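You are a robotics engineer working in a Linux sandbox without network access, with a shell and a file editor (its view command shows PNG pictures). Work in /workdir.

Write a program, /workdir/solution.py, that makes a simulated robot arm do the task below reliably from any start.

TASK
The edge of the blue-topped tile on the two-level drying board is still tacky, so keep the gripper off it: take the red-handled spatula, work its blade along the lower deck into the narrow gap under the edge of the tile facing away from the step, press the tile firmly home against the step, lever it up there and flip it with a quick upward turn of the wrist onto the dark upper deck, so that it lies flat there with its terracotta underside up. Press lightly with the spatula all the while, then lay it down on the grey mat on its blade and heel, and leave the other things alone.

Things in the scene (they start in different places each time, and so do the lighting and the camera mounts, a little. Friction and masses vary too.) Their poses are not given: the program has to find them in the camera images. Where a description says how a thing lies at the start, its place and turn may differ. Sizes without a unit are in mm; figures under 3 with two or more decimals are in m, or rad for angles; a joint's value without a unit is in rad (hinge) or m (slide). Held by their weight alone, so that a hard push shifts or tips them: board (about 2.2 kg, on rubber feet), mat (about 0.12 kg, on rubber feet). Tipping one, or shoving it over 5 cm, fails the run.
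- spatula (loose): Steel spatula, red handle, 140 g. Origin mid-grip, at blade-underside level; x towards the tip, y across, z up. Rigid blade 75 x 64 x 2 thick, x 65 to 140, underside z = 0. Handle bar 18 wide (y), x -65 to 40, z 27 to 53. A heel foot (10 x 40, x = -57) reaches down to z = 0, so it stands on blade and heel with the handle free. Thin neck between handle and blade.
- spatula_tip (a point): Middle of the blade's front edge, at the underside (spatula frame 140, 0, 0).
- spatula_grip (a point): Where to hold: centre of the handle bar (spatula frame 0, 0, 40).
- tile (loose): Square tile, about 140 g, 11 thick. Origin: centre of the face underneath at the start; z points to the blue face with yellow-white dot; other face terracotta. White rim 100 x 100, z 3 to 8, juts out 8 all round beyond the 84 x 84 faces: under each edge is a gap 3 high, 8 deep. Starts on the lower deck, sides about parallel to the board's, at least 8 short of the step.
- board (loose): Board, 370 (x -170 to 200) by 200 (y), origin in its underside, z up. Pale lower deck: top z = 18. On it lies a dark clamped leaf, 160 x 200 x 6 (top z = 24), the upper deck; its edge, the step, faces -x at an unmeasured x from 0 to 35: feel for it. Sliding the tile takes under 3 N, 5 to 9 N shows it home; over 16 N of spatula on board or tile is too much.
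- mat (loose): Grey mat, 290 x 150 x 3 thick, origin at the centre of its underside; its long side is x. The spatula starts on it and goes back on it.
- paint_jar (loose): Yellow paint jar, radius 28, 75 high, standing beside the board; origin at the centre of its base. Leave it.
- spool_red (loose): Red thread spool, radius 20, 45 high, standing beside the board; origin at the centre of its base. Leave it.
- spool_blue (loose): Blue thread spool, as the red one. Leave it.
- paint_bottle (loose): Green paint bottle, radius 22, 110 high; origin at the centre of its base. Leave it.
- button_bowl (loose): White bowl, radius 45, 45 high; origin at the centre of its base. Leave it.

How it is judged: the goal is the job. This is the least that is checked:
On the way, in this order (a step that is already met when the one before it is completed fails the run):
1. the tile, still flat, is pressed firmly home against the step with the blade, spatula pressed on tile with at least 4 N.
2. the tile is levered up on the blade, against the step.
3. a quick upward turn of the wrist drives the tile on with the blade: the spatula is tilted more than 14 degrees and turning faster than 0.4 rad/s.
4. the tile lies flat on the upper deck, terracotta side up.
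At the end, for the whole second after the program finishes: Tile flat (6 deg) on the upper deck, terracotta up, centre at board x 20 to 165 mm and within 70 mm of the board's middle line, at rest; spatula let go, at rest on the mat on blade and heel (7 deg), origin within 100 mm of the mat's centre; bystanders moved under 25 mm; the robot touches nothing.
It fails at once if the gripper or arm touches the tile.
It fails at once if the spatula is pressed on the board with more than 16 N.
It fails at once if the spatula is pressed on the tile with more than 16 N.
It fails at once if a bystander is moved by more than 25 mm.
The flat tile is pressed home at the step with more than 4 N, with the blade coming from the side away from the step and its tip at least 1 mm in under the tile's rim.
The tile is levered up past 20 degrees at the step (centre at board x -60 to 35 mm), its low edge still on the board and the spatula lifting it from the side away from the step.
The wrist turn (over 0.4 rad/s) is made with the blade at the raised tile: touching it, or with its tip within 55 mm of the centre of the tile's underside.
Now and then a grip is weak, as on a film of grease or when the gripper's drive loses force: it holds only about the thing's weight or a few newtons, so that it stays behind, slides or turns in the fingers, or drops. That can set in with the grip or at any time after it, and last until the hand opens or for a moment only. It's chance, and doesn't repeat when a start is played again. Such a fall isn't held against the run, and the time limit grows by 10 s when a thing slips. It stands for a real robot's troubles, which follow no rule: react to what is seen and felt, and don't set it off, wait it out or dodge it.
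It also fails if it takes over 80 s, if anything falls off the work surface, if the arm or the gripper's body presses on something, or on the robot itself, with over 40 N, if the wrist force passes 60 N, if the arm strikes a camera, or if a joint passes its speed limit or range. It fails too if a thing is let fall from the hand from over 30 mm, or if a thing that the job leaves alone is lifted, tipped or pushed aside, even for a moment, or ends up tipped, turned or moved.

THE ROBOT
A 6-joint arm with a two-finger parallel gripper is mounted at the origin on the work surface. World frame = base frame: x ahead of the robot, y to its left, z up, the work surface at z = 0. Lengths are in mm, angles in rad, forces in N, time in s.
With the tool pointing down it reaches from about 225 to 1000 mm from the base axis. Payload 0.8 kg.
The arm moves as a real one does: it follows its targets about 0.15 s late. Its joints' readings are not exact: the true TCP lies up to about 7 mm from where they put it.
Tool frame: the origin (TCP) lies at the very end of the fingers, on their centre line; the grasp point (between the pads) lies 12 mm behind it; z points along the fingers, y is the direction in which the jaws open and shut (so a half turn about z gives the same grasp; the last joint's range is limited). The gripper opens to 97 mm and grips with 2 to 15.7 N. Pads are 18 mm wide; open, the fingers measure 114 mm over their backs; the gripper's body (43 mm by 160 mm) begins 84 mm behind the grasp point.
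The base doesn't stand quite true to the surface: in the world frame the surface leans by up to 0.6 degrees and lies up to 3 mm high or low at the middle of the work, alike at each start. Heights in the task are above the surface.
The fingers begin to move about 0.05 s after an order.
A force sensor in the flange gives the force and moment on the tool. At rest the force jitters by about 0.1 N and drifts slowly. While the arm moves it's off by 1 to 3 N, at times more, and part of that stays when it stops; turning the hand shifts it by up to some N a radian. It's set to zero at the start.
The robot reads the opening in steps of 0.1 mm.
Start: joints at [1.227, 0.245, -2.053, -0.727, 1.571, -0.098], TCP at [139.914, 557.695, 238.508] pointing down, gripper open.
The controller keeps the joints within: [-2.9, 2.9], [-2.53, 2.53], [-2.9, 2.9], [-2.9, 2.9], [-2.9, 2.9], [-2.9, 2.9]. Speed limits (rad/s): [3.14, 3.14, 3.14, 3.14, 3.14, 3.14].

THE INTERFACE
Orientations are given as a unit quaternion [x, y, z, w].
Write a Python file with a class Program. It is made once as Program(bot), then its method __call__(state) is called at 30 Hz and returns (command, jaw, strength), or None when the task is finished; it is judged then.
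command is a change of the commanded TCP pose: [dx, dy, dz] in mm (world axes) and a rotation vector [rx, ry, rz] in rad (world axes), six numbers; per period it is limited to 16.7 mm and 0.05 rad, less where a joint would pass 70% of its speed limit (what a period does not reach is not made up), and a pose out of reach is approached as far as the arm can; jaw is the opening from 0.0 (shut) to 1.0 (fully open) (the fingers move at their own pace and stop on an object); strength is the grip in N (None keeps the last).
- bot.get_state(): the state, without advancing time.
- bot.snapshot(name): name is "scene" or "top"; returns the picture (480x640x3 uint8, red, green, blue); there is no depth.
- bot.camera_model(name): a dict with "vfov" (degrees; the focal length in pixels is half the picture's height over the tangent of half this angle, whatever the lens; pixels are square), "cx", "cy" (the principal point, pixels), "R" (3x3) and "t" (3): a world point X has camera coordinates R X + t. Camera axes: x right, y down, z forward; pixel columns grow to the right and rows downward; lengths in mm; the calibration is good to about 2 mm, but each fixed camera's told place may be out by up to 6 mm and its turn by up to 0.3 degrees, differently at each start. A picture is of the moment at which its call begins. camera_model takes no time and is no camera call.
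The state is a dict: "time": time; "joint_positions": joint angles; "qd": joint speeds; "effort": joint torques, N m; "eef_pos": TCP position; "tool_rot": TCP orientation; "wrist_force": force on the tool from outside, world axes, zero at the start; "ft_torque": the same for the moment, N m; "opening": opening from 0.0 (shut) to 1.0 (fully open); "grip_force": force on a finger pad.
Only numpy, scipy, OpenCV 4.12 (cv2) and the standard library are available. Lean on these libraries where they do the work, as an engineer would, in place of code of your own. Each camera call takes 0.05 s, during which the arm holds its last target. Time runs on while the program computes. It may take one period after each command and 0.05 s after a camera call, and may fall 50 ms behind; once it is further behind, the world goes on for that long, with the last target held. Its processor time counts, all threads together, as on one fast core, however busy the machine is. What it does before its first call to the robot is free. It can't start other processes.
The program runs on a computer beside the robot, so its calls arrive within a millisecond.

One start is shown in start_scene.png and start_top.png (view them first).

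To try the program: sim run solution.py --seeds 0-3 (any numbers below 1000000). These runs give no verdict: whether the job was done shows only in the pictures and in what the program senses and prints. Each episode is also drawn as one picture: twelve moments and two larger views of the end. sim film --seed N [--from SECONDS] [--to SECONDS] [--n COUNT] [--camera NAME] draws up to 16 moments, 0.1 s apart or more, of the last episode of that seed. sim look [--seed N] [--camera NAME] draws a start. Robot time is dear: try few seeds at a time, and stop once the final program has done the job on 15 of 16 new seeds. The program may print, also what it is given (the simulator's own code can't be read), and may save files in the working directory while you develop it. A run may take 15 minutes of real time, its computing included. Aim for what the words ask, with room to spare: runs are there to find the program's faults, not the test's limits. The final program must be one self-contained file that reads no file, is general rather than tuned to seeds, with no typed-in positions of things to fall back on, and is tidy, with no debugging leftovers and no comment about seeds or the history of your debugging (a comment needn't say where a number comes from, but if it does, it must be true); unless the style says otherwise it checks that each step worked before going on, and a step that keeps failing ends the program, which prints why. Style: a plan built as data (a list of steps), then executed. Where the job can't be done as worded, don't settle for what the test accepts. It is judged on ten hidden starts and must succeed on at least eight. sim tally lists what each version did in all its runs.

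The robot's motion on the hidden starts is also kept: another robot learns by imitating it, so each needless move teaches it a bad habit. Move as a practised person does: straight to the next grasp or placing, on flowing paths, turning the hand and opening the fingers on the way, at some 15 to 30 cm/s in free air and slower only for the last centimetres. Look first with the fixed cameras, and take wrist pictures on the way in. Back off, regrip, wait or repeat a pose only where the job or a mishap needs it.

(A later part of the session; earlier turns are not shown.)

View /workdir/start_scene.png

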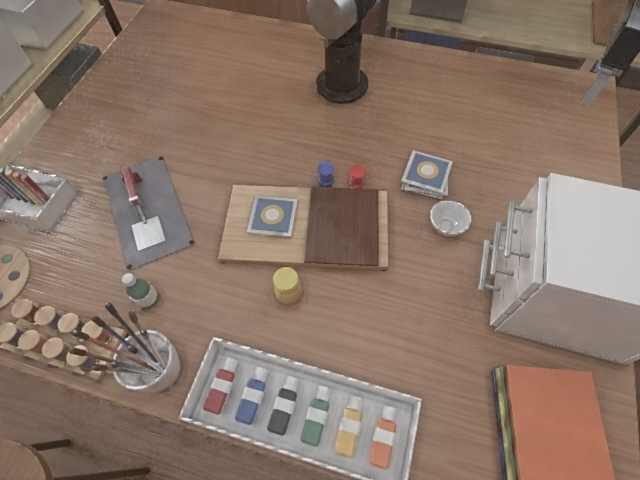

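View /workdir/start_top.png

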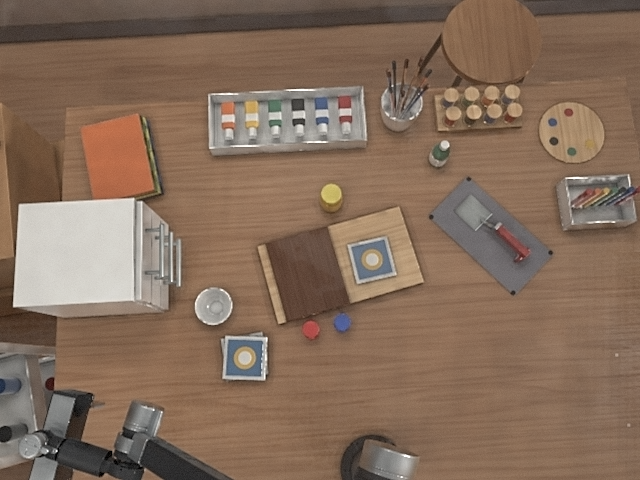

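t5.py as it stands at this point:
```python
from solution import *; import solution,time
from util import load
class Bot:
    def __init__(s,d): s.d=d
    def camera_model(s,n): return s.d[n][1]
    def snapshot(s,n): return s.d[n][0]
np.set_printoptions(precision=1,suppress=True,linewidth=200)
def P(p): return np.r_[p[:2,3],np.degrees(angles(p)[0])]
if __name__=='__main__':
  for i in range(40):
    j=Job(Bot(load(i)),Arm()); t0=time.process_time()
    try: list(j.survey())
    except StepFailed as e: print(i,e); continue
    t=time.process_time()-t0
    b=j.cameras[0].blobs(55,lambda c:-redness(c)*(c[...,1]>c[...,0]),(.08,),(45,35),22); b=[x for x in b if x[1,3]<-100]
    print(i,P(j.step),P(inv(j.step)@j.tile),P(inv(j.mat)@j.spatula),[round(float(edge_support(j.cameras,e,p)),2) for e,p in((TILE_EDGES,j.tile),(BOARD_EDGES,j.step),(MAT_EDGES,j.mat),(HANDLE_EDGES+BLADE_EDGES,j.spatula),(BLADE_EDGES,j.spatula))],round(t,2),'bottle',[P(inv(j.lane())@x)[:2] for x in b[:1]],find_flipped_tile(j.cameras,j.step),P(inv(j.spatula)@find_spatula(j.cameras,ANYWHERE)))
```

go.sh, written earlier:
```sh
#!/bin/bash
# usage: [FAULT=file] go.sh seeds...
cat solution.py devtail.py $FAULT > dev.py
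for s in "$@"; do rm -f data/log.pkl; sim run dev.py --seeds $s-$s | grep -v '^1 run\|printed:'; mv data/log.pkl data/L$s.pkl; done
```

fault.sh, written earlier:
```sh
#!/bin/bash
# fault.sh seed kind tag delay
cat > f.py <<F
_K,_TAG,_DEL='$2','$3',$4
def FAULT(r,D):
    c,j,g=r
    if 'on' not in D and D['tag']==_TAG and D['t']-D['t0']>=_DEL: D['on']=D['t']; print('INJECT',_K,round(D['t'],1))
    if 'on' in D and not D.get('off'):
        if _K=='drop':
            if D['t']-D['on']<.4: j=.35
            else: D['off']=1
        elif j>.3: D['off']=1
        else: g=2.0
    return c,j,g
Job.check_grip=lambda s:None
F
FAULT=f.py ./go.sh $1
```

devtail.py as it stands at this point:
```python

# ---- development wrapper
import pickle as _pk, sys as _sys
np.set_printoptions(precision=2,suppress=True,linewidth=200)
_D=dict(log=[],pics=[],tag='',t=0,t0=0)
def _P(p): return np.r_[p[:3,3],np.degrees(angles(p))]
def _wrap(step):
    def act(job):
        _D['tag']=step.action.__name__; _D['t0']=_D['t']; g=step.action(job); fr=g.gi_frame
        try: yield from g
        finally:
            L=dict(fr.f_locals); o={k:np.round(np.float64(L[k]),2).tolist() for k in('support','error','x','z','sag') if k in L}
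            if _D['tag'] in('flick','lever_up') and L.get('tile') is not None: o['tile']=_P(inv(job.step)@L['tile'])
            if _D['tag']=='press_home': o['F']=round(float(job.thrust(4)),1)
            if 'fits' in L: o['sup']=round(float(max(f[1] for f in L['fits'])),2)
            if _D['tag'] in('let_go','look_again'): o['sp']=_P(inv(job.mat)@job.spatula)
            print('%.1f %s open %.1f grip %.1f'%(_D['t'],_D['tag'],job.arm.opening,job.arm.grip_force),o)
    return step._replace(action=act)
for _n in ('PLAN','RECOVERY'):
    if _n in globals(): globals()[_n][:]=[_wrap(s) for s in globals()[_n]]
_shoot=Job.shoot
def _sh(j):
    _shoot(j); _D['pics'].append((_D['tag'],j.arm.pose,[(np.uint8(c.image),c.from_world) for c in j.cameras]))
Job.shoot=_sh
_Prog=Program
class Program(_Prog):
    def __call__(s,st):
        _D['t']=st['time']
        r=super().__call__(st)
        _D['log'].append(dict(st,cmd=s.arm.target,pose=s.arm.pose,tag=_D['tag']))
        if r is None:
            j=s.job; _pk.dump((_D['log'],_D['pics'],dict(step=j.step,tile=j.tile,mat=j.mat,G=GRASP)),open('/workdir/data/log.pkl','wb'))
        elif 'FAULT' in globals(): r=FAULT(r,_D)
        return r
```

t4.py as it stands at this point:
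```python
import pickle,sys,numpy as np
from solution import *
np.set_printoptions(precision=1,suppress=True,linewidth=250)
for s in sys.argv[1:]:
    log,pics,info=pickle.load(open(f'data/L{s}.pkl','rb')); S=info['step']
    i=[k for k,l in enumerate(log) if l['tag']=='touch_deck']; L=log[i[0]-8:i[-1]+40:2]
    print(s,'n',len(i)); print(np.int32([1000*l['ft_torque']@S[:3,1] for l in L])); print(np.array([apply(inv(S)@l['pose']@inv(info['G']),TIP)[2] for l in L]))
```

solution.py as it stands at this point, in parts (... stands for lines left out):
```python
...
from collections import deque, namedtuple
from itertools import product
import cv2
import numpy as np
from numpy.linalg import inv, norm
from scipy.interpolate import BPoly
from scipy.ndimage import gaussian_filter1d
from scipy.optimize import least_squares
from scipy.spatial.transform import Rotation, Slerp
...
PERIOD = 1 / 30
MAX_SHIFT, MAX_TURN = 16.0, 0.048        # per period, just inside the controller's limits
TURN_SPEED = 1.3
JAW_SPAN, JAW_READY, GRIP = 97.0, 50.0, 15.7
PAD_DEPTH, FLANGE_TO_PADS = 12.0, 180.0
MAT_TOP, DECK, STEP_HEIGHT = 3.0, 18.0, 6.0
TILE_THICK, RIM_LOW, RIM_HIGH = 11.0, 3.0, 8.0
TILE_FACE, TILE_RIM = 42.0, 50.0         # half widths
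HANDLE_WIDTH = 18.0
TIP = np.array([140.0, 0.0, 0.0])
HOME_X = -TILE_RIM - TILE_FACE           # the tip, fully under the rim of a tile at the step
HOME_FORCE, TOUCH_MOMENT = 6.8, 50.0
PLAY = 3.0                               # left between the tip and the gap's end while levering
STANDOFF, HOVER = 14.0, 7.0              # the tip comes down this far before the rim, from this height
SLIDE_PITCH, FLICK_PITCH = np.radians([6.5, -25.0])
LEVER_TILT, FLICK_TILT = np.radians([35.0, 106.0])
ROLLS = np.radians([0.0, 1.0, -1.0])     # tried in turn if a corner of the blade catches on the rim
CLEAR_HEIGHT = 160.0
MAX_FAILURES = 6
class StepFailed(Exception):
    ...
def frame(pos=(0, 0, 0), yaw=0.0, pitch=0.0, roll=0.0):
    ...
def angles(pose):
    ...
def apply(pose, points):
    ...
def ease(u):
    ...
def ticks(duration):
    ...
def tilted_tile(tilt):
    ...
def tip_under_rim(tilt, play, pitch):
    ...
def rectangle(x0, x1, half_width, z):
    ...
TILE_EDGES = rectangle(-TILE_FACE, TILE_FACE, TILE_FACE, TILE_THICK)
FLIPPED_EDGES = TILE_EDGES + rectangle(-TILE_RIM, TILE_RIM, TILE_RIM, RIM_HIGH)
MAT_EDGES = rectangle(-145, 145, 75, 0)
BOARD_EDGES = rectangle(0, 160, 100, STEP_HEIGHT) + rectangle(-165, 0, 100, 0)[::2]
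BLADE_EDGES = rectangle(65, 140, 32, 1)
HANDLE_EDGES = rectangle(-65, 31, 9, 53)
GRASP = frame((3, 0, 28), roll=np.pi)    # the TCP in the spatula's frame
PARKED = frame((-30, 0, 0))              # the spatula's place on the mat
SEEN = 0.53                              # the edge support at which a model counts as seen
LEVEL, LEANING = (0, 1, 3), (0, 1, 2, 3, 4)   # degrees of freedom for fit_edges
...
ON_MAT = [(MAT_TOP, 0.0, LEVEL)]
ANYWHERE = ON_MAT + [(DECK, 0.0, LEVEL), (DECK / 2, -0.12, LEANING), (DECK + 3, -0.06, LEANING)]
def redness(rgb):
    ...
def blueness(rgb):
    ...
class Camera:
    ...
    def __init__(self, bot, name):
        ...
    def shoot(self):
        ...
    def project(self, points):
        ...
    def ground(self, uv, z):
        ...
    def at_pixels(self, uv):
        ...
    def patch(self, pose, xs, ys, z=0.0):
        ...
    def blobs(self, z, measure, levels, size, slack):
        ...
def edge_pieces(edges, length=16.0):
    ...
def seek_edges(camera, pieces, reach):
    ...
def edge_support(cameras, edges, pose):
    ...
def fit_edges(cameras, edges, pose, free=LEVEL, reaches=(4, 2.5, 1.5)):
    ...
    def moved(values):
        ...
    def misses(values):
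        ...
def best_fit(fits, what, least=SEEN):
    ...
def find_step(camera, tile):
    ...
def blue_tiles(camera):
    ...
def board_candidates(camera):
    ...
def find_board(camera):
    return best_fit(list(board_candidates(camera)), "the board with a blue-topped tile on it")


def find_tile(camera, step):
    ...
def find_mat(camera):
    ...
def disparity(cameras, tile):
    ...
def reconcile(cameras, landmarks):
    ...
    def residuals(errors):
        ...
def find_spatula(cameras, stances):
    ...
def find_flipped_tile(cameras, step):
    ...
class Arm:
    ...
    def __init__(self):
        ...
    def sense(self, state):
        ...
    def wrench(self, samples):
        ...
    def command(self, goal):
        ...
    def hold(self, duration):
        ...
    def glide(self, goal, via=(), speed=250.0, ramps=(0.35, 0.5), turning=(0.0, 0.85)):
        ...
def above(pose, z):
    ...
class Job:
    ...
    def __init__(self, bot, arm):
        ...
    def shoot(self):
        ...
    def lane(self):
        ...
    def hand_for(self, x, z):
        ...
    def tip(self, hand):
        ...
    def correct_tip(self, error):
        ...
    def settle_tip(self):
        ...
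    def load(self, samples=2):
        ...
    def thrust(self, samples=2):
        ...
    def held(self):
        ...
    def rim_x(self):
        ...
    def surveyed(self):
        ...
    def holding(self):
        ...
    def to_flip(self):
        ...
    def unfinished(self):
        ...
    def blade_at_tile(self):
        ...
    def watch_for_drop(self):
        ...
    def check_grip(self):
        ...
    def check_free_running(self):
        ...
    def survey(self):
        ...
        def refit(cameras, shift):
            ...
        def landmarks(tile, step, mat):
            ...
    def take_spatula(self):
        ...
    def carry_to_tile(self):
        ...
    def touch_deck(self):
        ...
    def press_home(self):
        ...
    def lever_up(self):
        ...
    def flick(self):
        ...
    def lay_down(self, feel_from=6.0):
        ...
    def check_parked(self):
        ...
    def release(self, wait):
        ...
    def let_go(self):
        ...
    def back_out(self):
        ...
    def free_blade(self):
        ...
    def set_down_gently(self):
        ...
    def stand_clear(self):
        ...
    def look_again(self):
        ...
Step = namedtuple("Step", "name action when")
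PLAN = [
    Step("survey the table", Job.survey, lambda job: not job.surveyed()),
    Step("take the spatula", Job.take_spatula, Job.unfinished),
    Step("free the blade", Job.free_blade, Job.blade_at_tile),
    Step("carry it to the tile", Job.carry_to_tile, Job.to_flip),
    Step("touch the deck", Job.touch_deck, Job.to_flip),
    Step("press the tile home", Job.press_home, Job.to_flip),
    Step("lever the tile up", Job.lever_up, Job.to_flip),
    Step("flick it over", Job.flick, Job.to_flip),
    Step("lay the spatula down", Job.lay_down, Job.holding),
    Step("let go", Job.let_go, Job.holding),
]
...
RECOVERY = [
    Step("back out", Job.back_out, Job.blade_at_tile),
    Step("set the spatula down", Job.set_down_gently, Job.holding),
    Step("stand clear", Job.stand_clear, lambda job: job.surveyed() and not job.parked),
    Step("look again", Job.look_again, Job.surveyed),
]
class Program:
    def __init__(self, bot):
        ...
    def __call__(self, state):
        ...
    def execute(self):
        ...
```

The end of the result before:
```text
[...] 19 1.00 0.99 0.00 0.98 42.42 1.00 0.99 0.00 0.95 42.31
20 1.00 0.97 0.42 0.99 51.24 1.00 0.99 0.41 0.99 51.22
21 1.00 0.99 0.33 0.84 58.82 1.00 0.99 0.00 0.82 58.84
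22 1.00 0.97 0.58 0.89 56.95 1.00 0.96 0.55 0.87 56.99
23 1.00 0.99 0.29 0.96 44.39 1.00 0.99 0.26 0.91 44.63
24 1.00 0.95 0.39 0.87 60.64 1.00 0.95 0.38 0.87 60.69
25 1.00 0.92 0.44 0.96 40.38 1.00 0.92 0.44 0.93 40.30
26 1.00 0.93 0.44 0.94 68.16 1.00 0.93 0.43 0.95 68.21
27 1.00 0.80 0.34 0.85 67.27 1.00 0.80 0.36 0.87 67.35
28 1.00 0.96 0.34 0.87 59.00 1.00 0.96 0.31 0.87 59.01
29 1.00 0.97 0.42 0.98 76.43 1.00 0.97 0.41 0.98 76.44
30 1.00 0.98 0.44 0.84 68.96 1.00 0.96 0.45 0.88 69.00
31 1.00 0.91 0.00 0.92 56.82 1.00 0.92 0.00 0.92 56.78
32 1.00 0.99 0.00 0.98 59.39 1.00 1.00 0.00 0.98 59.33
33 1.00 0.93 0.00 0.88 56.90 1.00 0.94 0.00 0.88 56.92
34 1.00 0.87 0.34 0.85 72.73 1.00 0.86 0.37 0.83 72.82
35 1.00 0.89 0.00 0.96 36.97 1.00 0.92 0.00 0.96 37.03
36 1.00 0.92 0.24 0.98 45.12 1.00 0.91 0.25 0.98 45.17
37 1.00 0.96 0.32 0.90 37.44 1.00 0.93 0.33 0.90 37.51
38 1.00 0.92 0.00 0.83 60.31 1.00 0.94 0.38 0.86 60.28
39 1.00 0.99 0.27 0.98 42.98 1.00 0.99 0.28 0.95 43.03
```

```bash
cd /workdir; sed -i 's/"the board with a blue-topped tile on it")/"the board with a blue-topped tile on it", least=0.45)/' solution.py; sed -i "s/'z','sag')/'z','sag','short')/; s/o\['F'\]=round(float(job.thrust(4)),1)/o['F']=round(float(job.thrust(4)),1); o['pitch']=round(float(np.degrees(job.pitch)),1)/" devtail.py
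./go.sh 6 18; echo 'ROLLS=ROLLS+np.radians(1.8)' > f.py; FAULT=f.py ./go.sh 3; ./fault.sh 8 drop lever_up 0.95; ./fault.sh 21 drop lay_down 0.25
```

```text
seed 6: ran (18.88 s, 0.18 s of it while the program computed)
  peaks (forces smoothed over 0.04 s; joint_speed as a share of its limit): {'wrist_N': 8.04, 'joint_speed': 0.31}
    0.3 survey open 97.0 grip 0.0 {}
    4.7 take_spatula open 18.2 grip 15.5 {}
    6.6 carry_to_tile open 18.2 grip 15.5 {'error': [-2.44, 2.26, 2.87], 'sup': 0.97}
    7.6 touch_deck open 18.0 grip 15.5 {'x': -167.71, 'z': -4.19}
    11.1 press_home open 18.0 grip 15.7 {'x': -93.26, 'z': -6.69, 'short': 0.67, 'F': 6.9, 'pitch': 3.9}
    12.6 lever_up open 18.0 grip 15.7 {'support': 1.0, 'sag': 1.08, 'tile': array([-46.21,   5.98,  25.16,   0.07,  34.97,   0.04])}
    13.8 flick open 18.0 grip 15.7 {'x': 20.85, 'z': 92.08, 'tile': array([50.06,  5.49,  6.  ,  0.18,  0.  ,  0.  ])}
    16.5 lay_down open 18.0 grip 15.7 {}
    17.5 let_go open 50.0 grip 0.0 {'sp': array([-29.58,  -0.32,   0.  ,   0.81,   0.  ,   0.  ])}
seed 6 drawn, picture: /workdir/pics/film_51_6.png
seed 18: ran (18.77 s, 0.14 s of it while the program computed)
  peaks (forces smoothed over 0.04 s; joint_speed as a share of its limit): {'wrist_N': 8.17, 'joint_speed': 0.34}
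    0.3 survey open 97.0 grip 0.0 {}
    4.9 take_spatula open 18.0 grip 15.6 {}
    6.5 carry_to_tile open 18.0 grip 15.6 {'error': [0.79, 0.74, 3.68], 'sup': 0.95}
    7.5 touch_deck open 18.0 grip 15.7 {'x': -164.38, 'z': -2.68}
    11.0 press_home open 18.0 grip 15.7 {'x': -91.96, 'z': -5.18, 'short': 0.82, 'F': 7.0, 'pitch': 4.6}
    12.5 lever_up open 18.0 grip 15.7 {'support': 1.0, 'sag': 1.39, 'tile': array([-46.49,   4.63,  24.54,  -0.38,  35.6 ,  -0.21])}
    13.7 flick open 18.0 grip 15.7 {'x': 20.85, 'z': 92.08, 'tile': array([49.55,  4.68,  6.  , -1.73,  0.  ,  0.  ])}
    16.4 lay_down open 18.0 grip 15.7 {}
    17.4 let_go open 50.0 grip 0.0 {'sp': array([-30.75,   2.24,   0.  ,  -0.34,   0.  ,   0.  ])}
seed 18 drawn, picture: /workdir/pics/film_52_18.png
seed 3: ran (27.52 s, 0.18 s of it while the program computed)
  peaks (forces smoothed over 0.04 s; joint_speed as a share of its limit): {'wrist_N': 7.77, 'joint_speed': 0.3}
    0.3 survey open 97.0 grip 0.0 {}
    4.8 take_spatula open 18.0 grip 15.6 {}
    6.6 carry_to_tile open 18.0 grip 15.6 {'error': [0.89, -3.1, 1.6], 'sup': 0.91}
    7.4 touch_deck open 18.0 grip 15.7 {'x': -137.45, 'z': -2.63}
    9.3 press_home open 18.0 grip 15.7 {'x': -99.56, 'z': -5.13, 'short': 8.91, 'F': 7.3, 'pitch': 5.0}
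    'press the tile home' failed: the blade caught on the tile's rim
    10.1 back_out open 18.0 grip 15.7 {}
    13.6 set_down_gently open 49.6 grip 0.0 {}
    13.8 look_again open 50.0 grip 0.0 {'sp': array([-30.43,   0.49,   0.  ,  -1.07,   0.  ,   0.  ])}
    15.2 take_spatula open 18.0 grip 15.5 {}
    16.9 carry_to_tile open 18.0 grip 15.5 {'error': [1.19, 0.07, 2.49], 'sup': 0.91}
    17.7 touch_deck open 18.0 grip 15.6 {'x': -112.57, 'z': -2.55}
    19.9 press_home open 18.0 grip 15.7 {'x': -92.01, 'z': -5.05, 'short': 1.1, 'F': 6.6, 'pitch': 5.4}
    21.4 lever_up open 18.0 grip 15.7 {'support': 1.0, 'sag': 2.31, 'tile': array([-46.29,  -0.74,  24.38,   0.48,  34.06,   0.27])}
    22.7 flick open 18.0 grip 15.7 {'x': 20.85, 'z': 92.08, 'tile': array([50.92, -0.8 ,  6.  ,  0.11,  0.  ,  0.  ])}
    25.1 lay_down open 18.0 grip 15.7 {}
    26.1 let_go open 50.0 grip 0.0 {'sp': array([-30.55,  -2.22,   0.  ,   0.61,   0.  ,   0.  ])}
seed 3 drawn, picture: /workdir/pics/film_53_3.png
seed 8: ran (29.28 s, 0.52 s of it while the program computed)
  peaks (forces smoothed over 0.04 s; joint_speed as a share of its limit): {'wrist_N': 12.41, 'joint_speed': 0.31}
    0.3 survey open 97.0 grip 0.0 {}
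    5.0 take_spatula open 18.0 grip 15.7 {}
    6.6 carry_to_tile open 18.0 grip 15.7 {'error': [0.02, -2.59, 3.29], 'sup': 0.94}
    7.6 touch_deck open 18.0 grip 15.7 {'x': -167.06, 'z': -3.61}
    11.1 press_home open 18.0 grip 15.7 {'x': -92.67, 'z': -6.11, 'short': 0.91, 'F': 6.9, 'pitch': 4.4}
    INJECT drop 12.1
    12.6 lever_up open 26.8 grip 0.0 {'support': 1.0, 'sag': 40.46, 'tile': array([-50.55,  -2.31,   3.83,   0.29,   5.58,   0.03])}
    'lever the tile up' failed: the tile did not rise with the blade
    12.8 back_out open 8.2 grip 0.0 {'x': -81.02, 'z': 52.4}
    'back out' failed: the spatula slipped out of the fingers
    14.3 stand_clear open 50.0 grip 0.0 {}
    14.7 look_again open 50.0 grip 0.0 {'sp': array([ 91.36, 165.82,   5.64,  35.69,  -9.13,  -0.55])}
    16.6 take_spatula open 18.0 grip 15.6 {}
    17.4 free_blade open 18.0 grip 15.6 {}
    18.6 carry_to_tile open 18.0 grip 15.6 {'error': [1.31, -0.32, -1.34], 'sup': 0.94}
    19.3 touch_deck open 18.0 grip 15.6 {'x': -113.58, 'z': -2.63}
    21.5 press_home open 18.0 grip 15.7 {'x': -92.23, 'z': -3.82, 'short': 1.34, 'F': 6.6, 'pitch': 5.6}
    23.0 lever_up open 18.0 grip 15.7 {'support': 0.98, 'sag': 0.78, 'tile': array([-45.96,  -1.95,  25.27,   0.33,  35.34,   0.19])}
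    24.2 flick open 18.0 grip 15.7 {'x': 20.85, 'z': 92.08, 'tile': array([50.42, -1.82,  6.  ,  2.21,  0.  ,  0.  ])}
    26.9 lay_down open 18.0 grip 15.7 {}
    27.9 let_go open 50.0 grip 0.0 {'sp': array([-27.06,  -4.34,   0.  ,   0.  ,   0.  ,   0.  ])}
seed 8 drawn, picture: /workdir/pics/film_54_8.png
seed 21: ran (24.78 s, 0.42 s of it while the program computed)
  peaks (forces smoothed over 0.04 s; joint_speed as a share of its limit): {'wrist_N': 7.81, 'joint_speed': 0.33}
    0.3 survey open 97.0 grip 0.0 {}
    5.0 take_spatula open 18.0 grip 15.6 {}
    7.3 carry_to_tile open 18.0 grip 15.6 {'error': [-0.58, 0.1, 1.53], 'sup': 0.9}
    8.2 touch_deck open 18.0 grip 15.6 {'x': -147.06, 'z': -3.02}
    11.2 press_home open 18.0 grip 15.7 {'x': -93.14, 'z': -4.2, 'short': 1.96, 'F': 6.6, 'pitch': 5.1}
    12.7 lever_up open 18.0 grip 15.7 {'support': 0.98, 'sag': 5.0, 'tile': array([-44.02,  -4.34,  25.2 ,   0.16,  27.46,   0.08])}
    14.0 flick open 18.0 grip 15.7 {'x': 20.85, 'z': 92.08, 'tile': array([50.9 , -4.42,  6.  ,  0.06,  0.  ,  0.  ])}
    INJECT drop 14.2
    14.9 lay_down open 8.2 grip 0.0 {}
    'lay the spatula down' failed: the spatula slipped out of the fingers
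    16.4 stand_clear open 50.0 grip 0.0 {}
    16.9 look_again open 50.0 grip 0.0 {'sp': array([411.79,  -5.66,  21.48,  13.26,  -4.33,  -0.47])}
    19.2 take_spatula open 18.0 grip 15.6 {}
    22.4 lay_down open 18.0 grip 15.7 {}
    23.4 let_go open 50.0 grip 0.0 {'sp': array([-30.2 ,   1.33,   0.  ,  -0.89,   0.  ,   0.  ])}
seed 21 drawn, picture: /workdir/pics/film_55_21.png
```

```bash
cd /workdir; cat > t8.py <<'E'
from t5 import *
import pickle,sys
for s in map(int,sys.argv[1:]):
    log,pics,info=pickle.load(open(f'data/L{s}.pkl','rb')); S=info['step']; j=Job(Bot(load(0)),Arm()); j.step=S; j.tile=info['tile']
    for tag,pose,im in pics:
        if tag!='lever_up': continue
        for c,(i,fw) in zip(j.cameras,im): c.image=np.float32(i); c.from_world=fw
        o=[]
        for E in (TILE_EDGES,TILE_EDGES+rectangle(-50,50,50,8)):
            g=max((j.lane()@tilted_tile(t) for t in np.linspace(0,1.1*LEVER_TILT,17)),key=lambda p:edge_support(j.cameras,E,p))
            t,su=fit_edges(j.cameras,E,g,LEANING,reaches=(2,1.5)); h=(-42,0,11)
            o+=[np.degrees(angles(g)[1]),np.degrees(angles(t)[1]),su*100,(apply(j.lane()@tilted_tile(LEVER_TILT),h)-apply(t,h))[2]]
        print(s,np.array(o),end=' ')
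    L=[l for l in log if l['tag']=='flick'][-35:]; t=np.array([l['time'] for l in L]); p=np.array([-angles(l['pose']@inv(GRASP))[1] for l in L]); w=np.gradient(p,t)
    k=max(log,key=lambda l:norm(l['wrist_force']))
    print('rate@14,17,20',[round(float(w[np.argmax(p>np.radians(a))]),2) for a in(14,17,20)],'peak',k['tag'],round(k['time'],2),k['wrist_force']@S[:3,:3])
E
python3 t8.py 0 1 3 5 6 8 9 18 21 26 30 34; python3 pl.py data/L8.pkl 15.8 28
```

View /workdir/pics/p.png

View /workdir/pics/film_55_21.png

```text
0 [ 33.7  36.  100.    0.3  33.7  35.9  86.7   0.1] rate@14,17,20 [0.92, 0.82, 0.65] peak lever_up 10.57 [-6.9  0.9 -0.1]
1 [ 33.7  33.2 100.    2.8  33.7  33.   98.9   3.3] rate@14,17,20 [0.9, 0.79, 0.64] peak lay_down 13.85 [ 1.5 -3.3 -4.6]
3 [ 33.7  34.  100.    2.1  33.7  33.   93.2   2.8] rate@14,17,20 [0.84, 0.73, 0.55] peak set_down_gently 13.22 [1.2 1.7 9.4]
5 [33.7 33.6 97.5  2.2 31.3 32.3 93.2  3.7] rate@14,17,20 [0.9, 0.79, 0.64] peak lever_up 10.99 [-6.8  1.3 -1.2]
6 [ 33.7  35.1 100.    0.7  36.1  36.1  94.2   1.1] rate@14,17,20 [0.84, 0.72, 0.39] peak lever_up 11.05 [-7.7  3.1  3.1]
8 [  2.4   5.8 100.   40.1   7.2   6.4  97.7  39.2] 8 [ 33.7  35.4 100.    0.7  33.7  34.7  86.4   0.6] rate@14,17,20 [0.86, 0.74, 0.55] peak free_blade 16.95 [ 3.2 -3.5 12.6]
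9 [ 33.7  34.7 100.    1.2  33.7  33.   92.    2.2] rate@14,17,20 [0.9, 0.79, 0.64] peak lever_up 9.78 [-5.2  0.6 -1.7]
18 [ 33.7  35.6 100.    1.1  33.7  32.5  88.6   2.9] rate@14,17,20 [0.85, 0.73, 0.41] peak lever_up 11.01 [-8.1  0.6  3. ]
21 [ 33.7  27.5 100.    5.2  33.7  33.5  88.    0.8] rate@14,17,20 [0.87, 0.75, 0.53] peak press_home 11.0 [-7.7  0.3  3.2]
26 [ 31.3  32.6 100.    2.9  28.9  31.8  89.8   4.3] rate@14,17,20 [0.85, 0.73, 0.55] peak lever_up 15.88 [-6.5  1.  -0.2]
30 [33.7 35.1 95.   1.7 33.7 32.8 87.5  2.9] rate@14,17,20 [0.88, 0.74, 0.53] peak press_home 22.94 [-14.9  -1.5  11.8]
34 [ 0.   0.3 89.2 48.7  0.   0.5 92.  48.3] 34 [ 33.7  36.  100.    0.4  36.1  36.2  90.1   0.7] rate@14,17,20 [0.86, 0.74, 0.53] peak stand_clear 17.63 [ 2.8  3.4 11.9]
```

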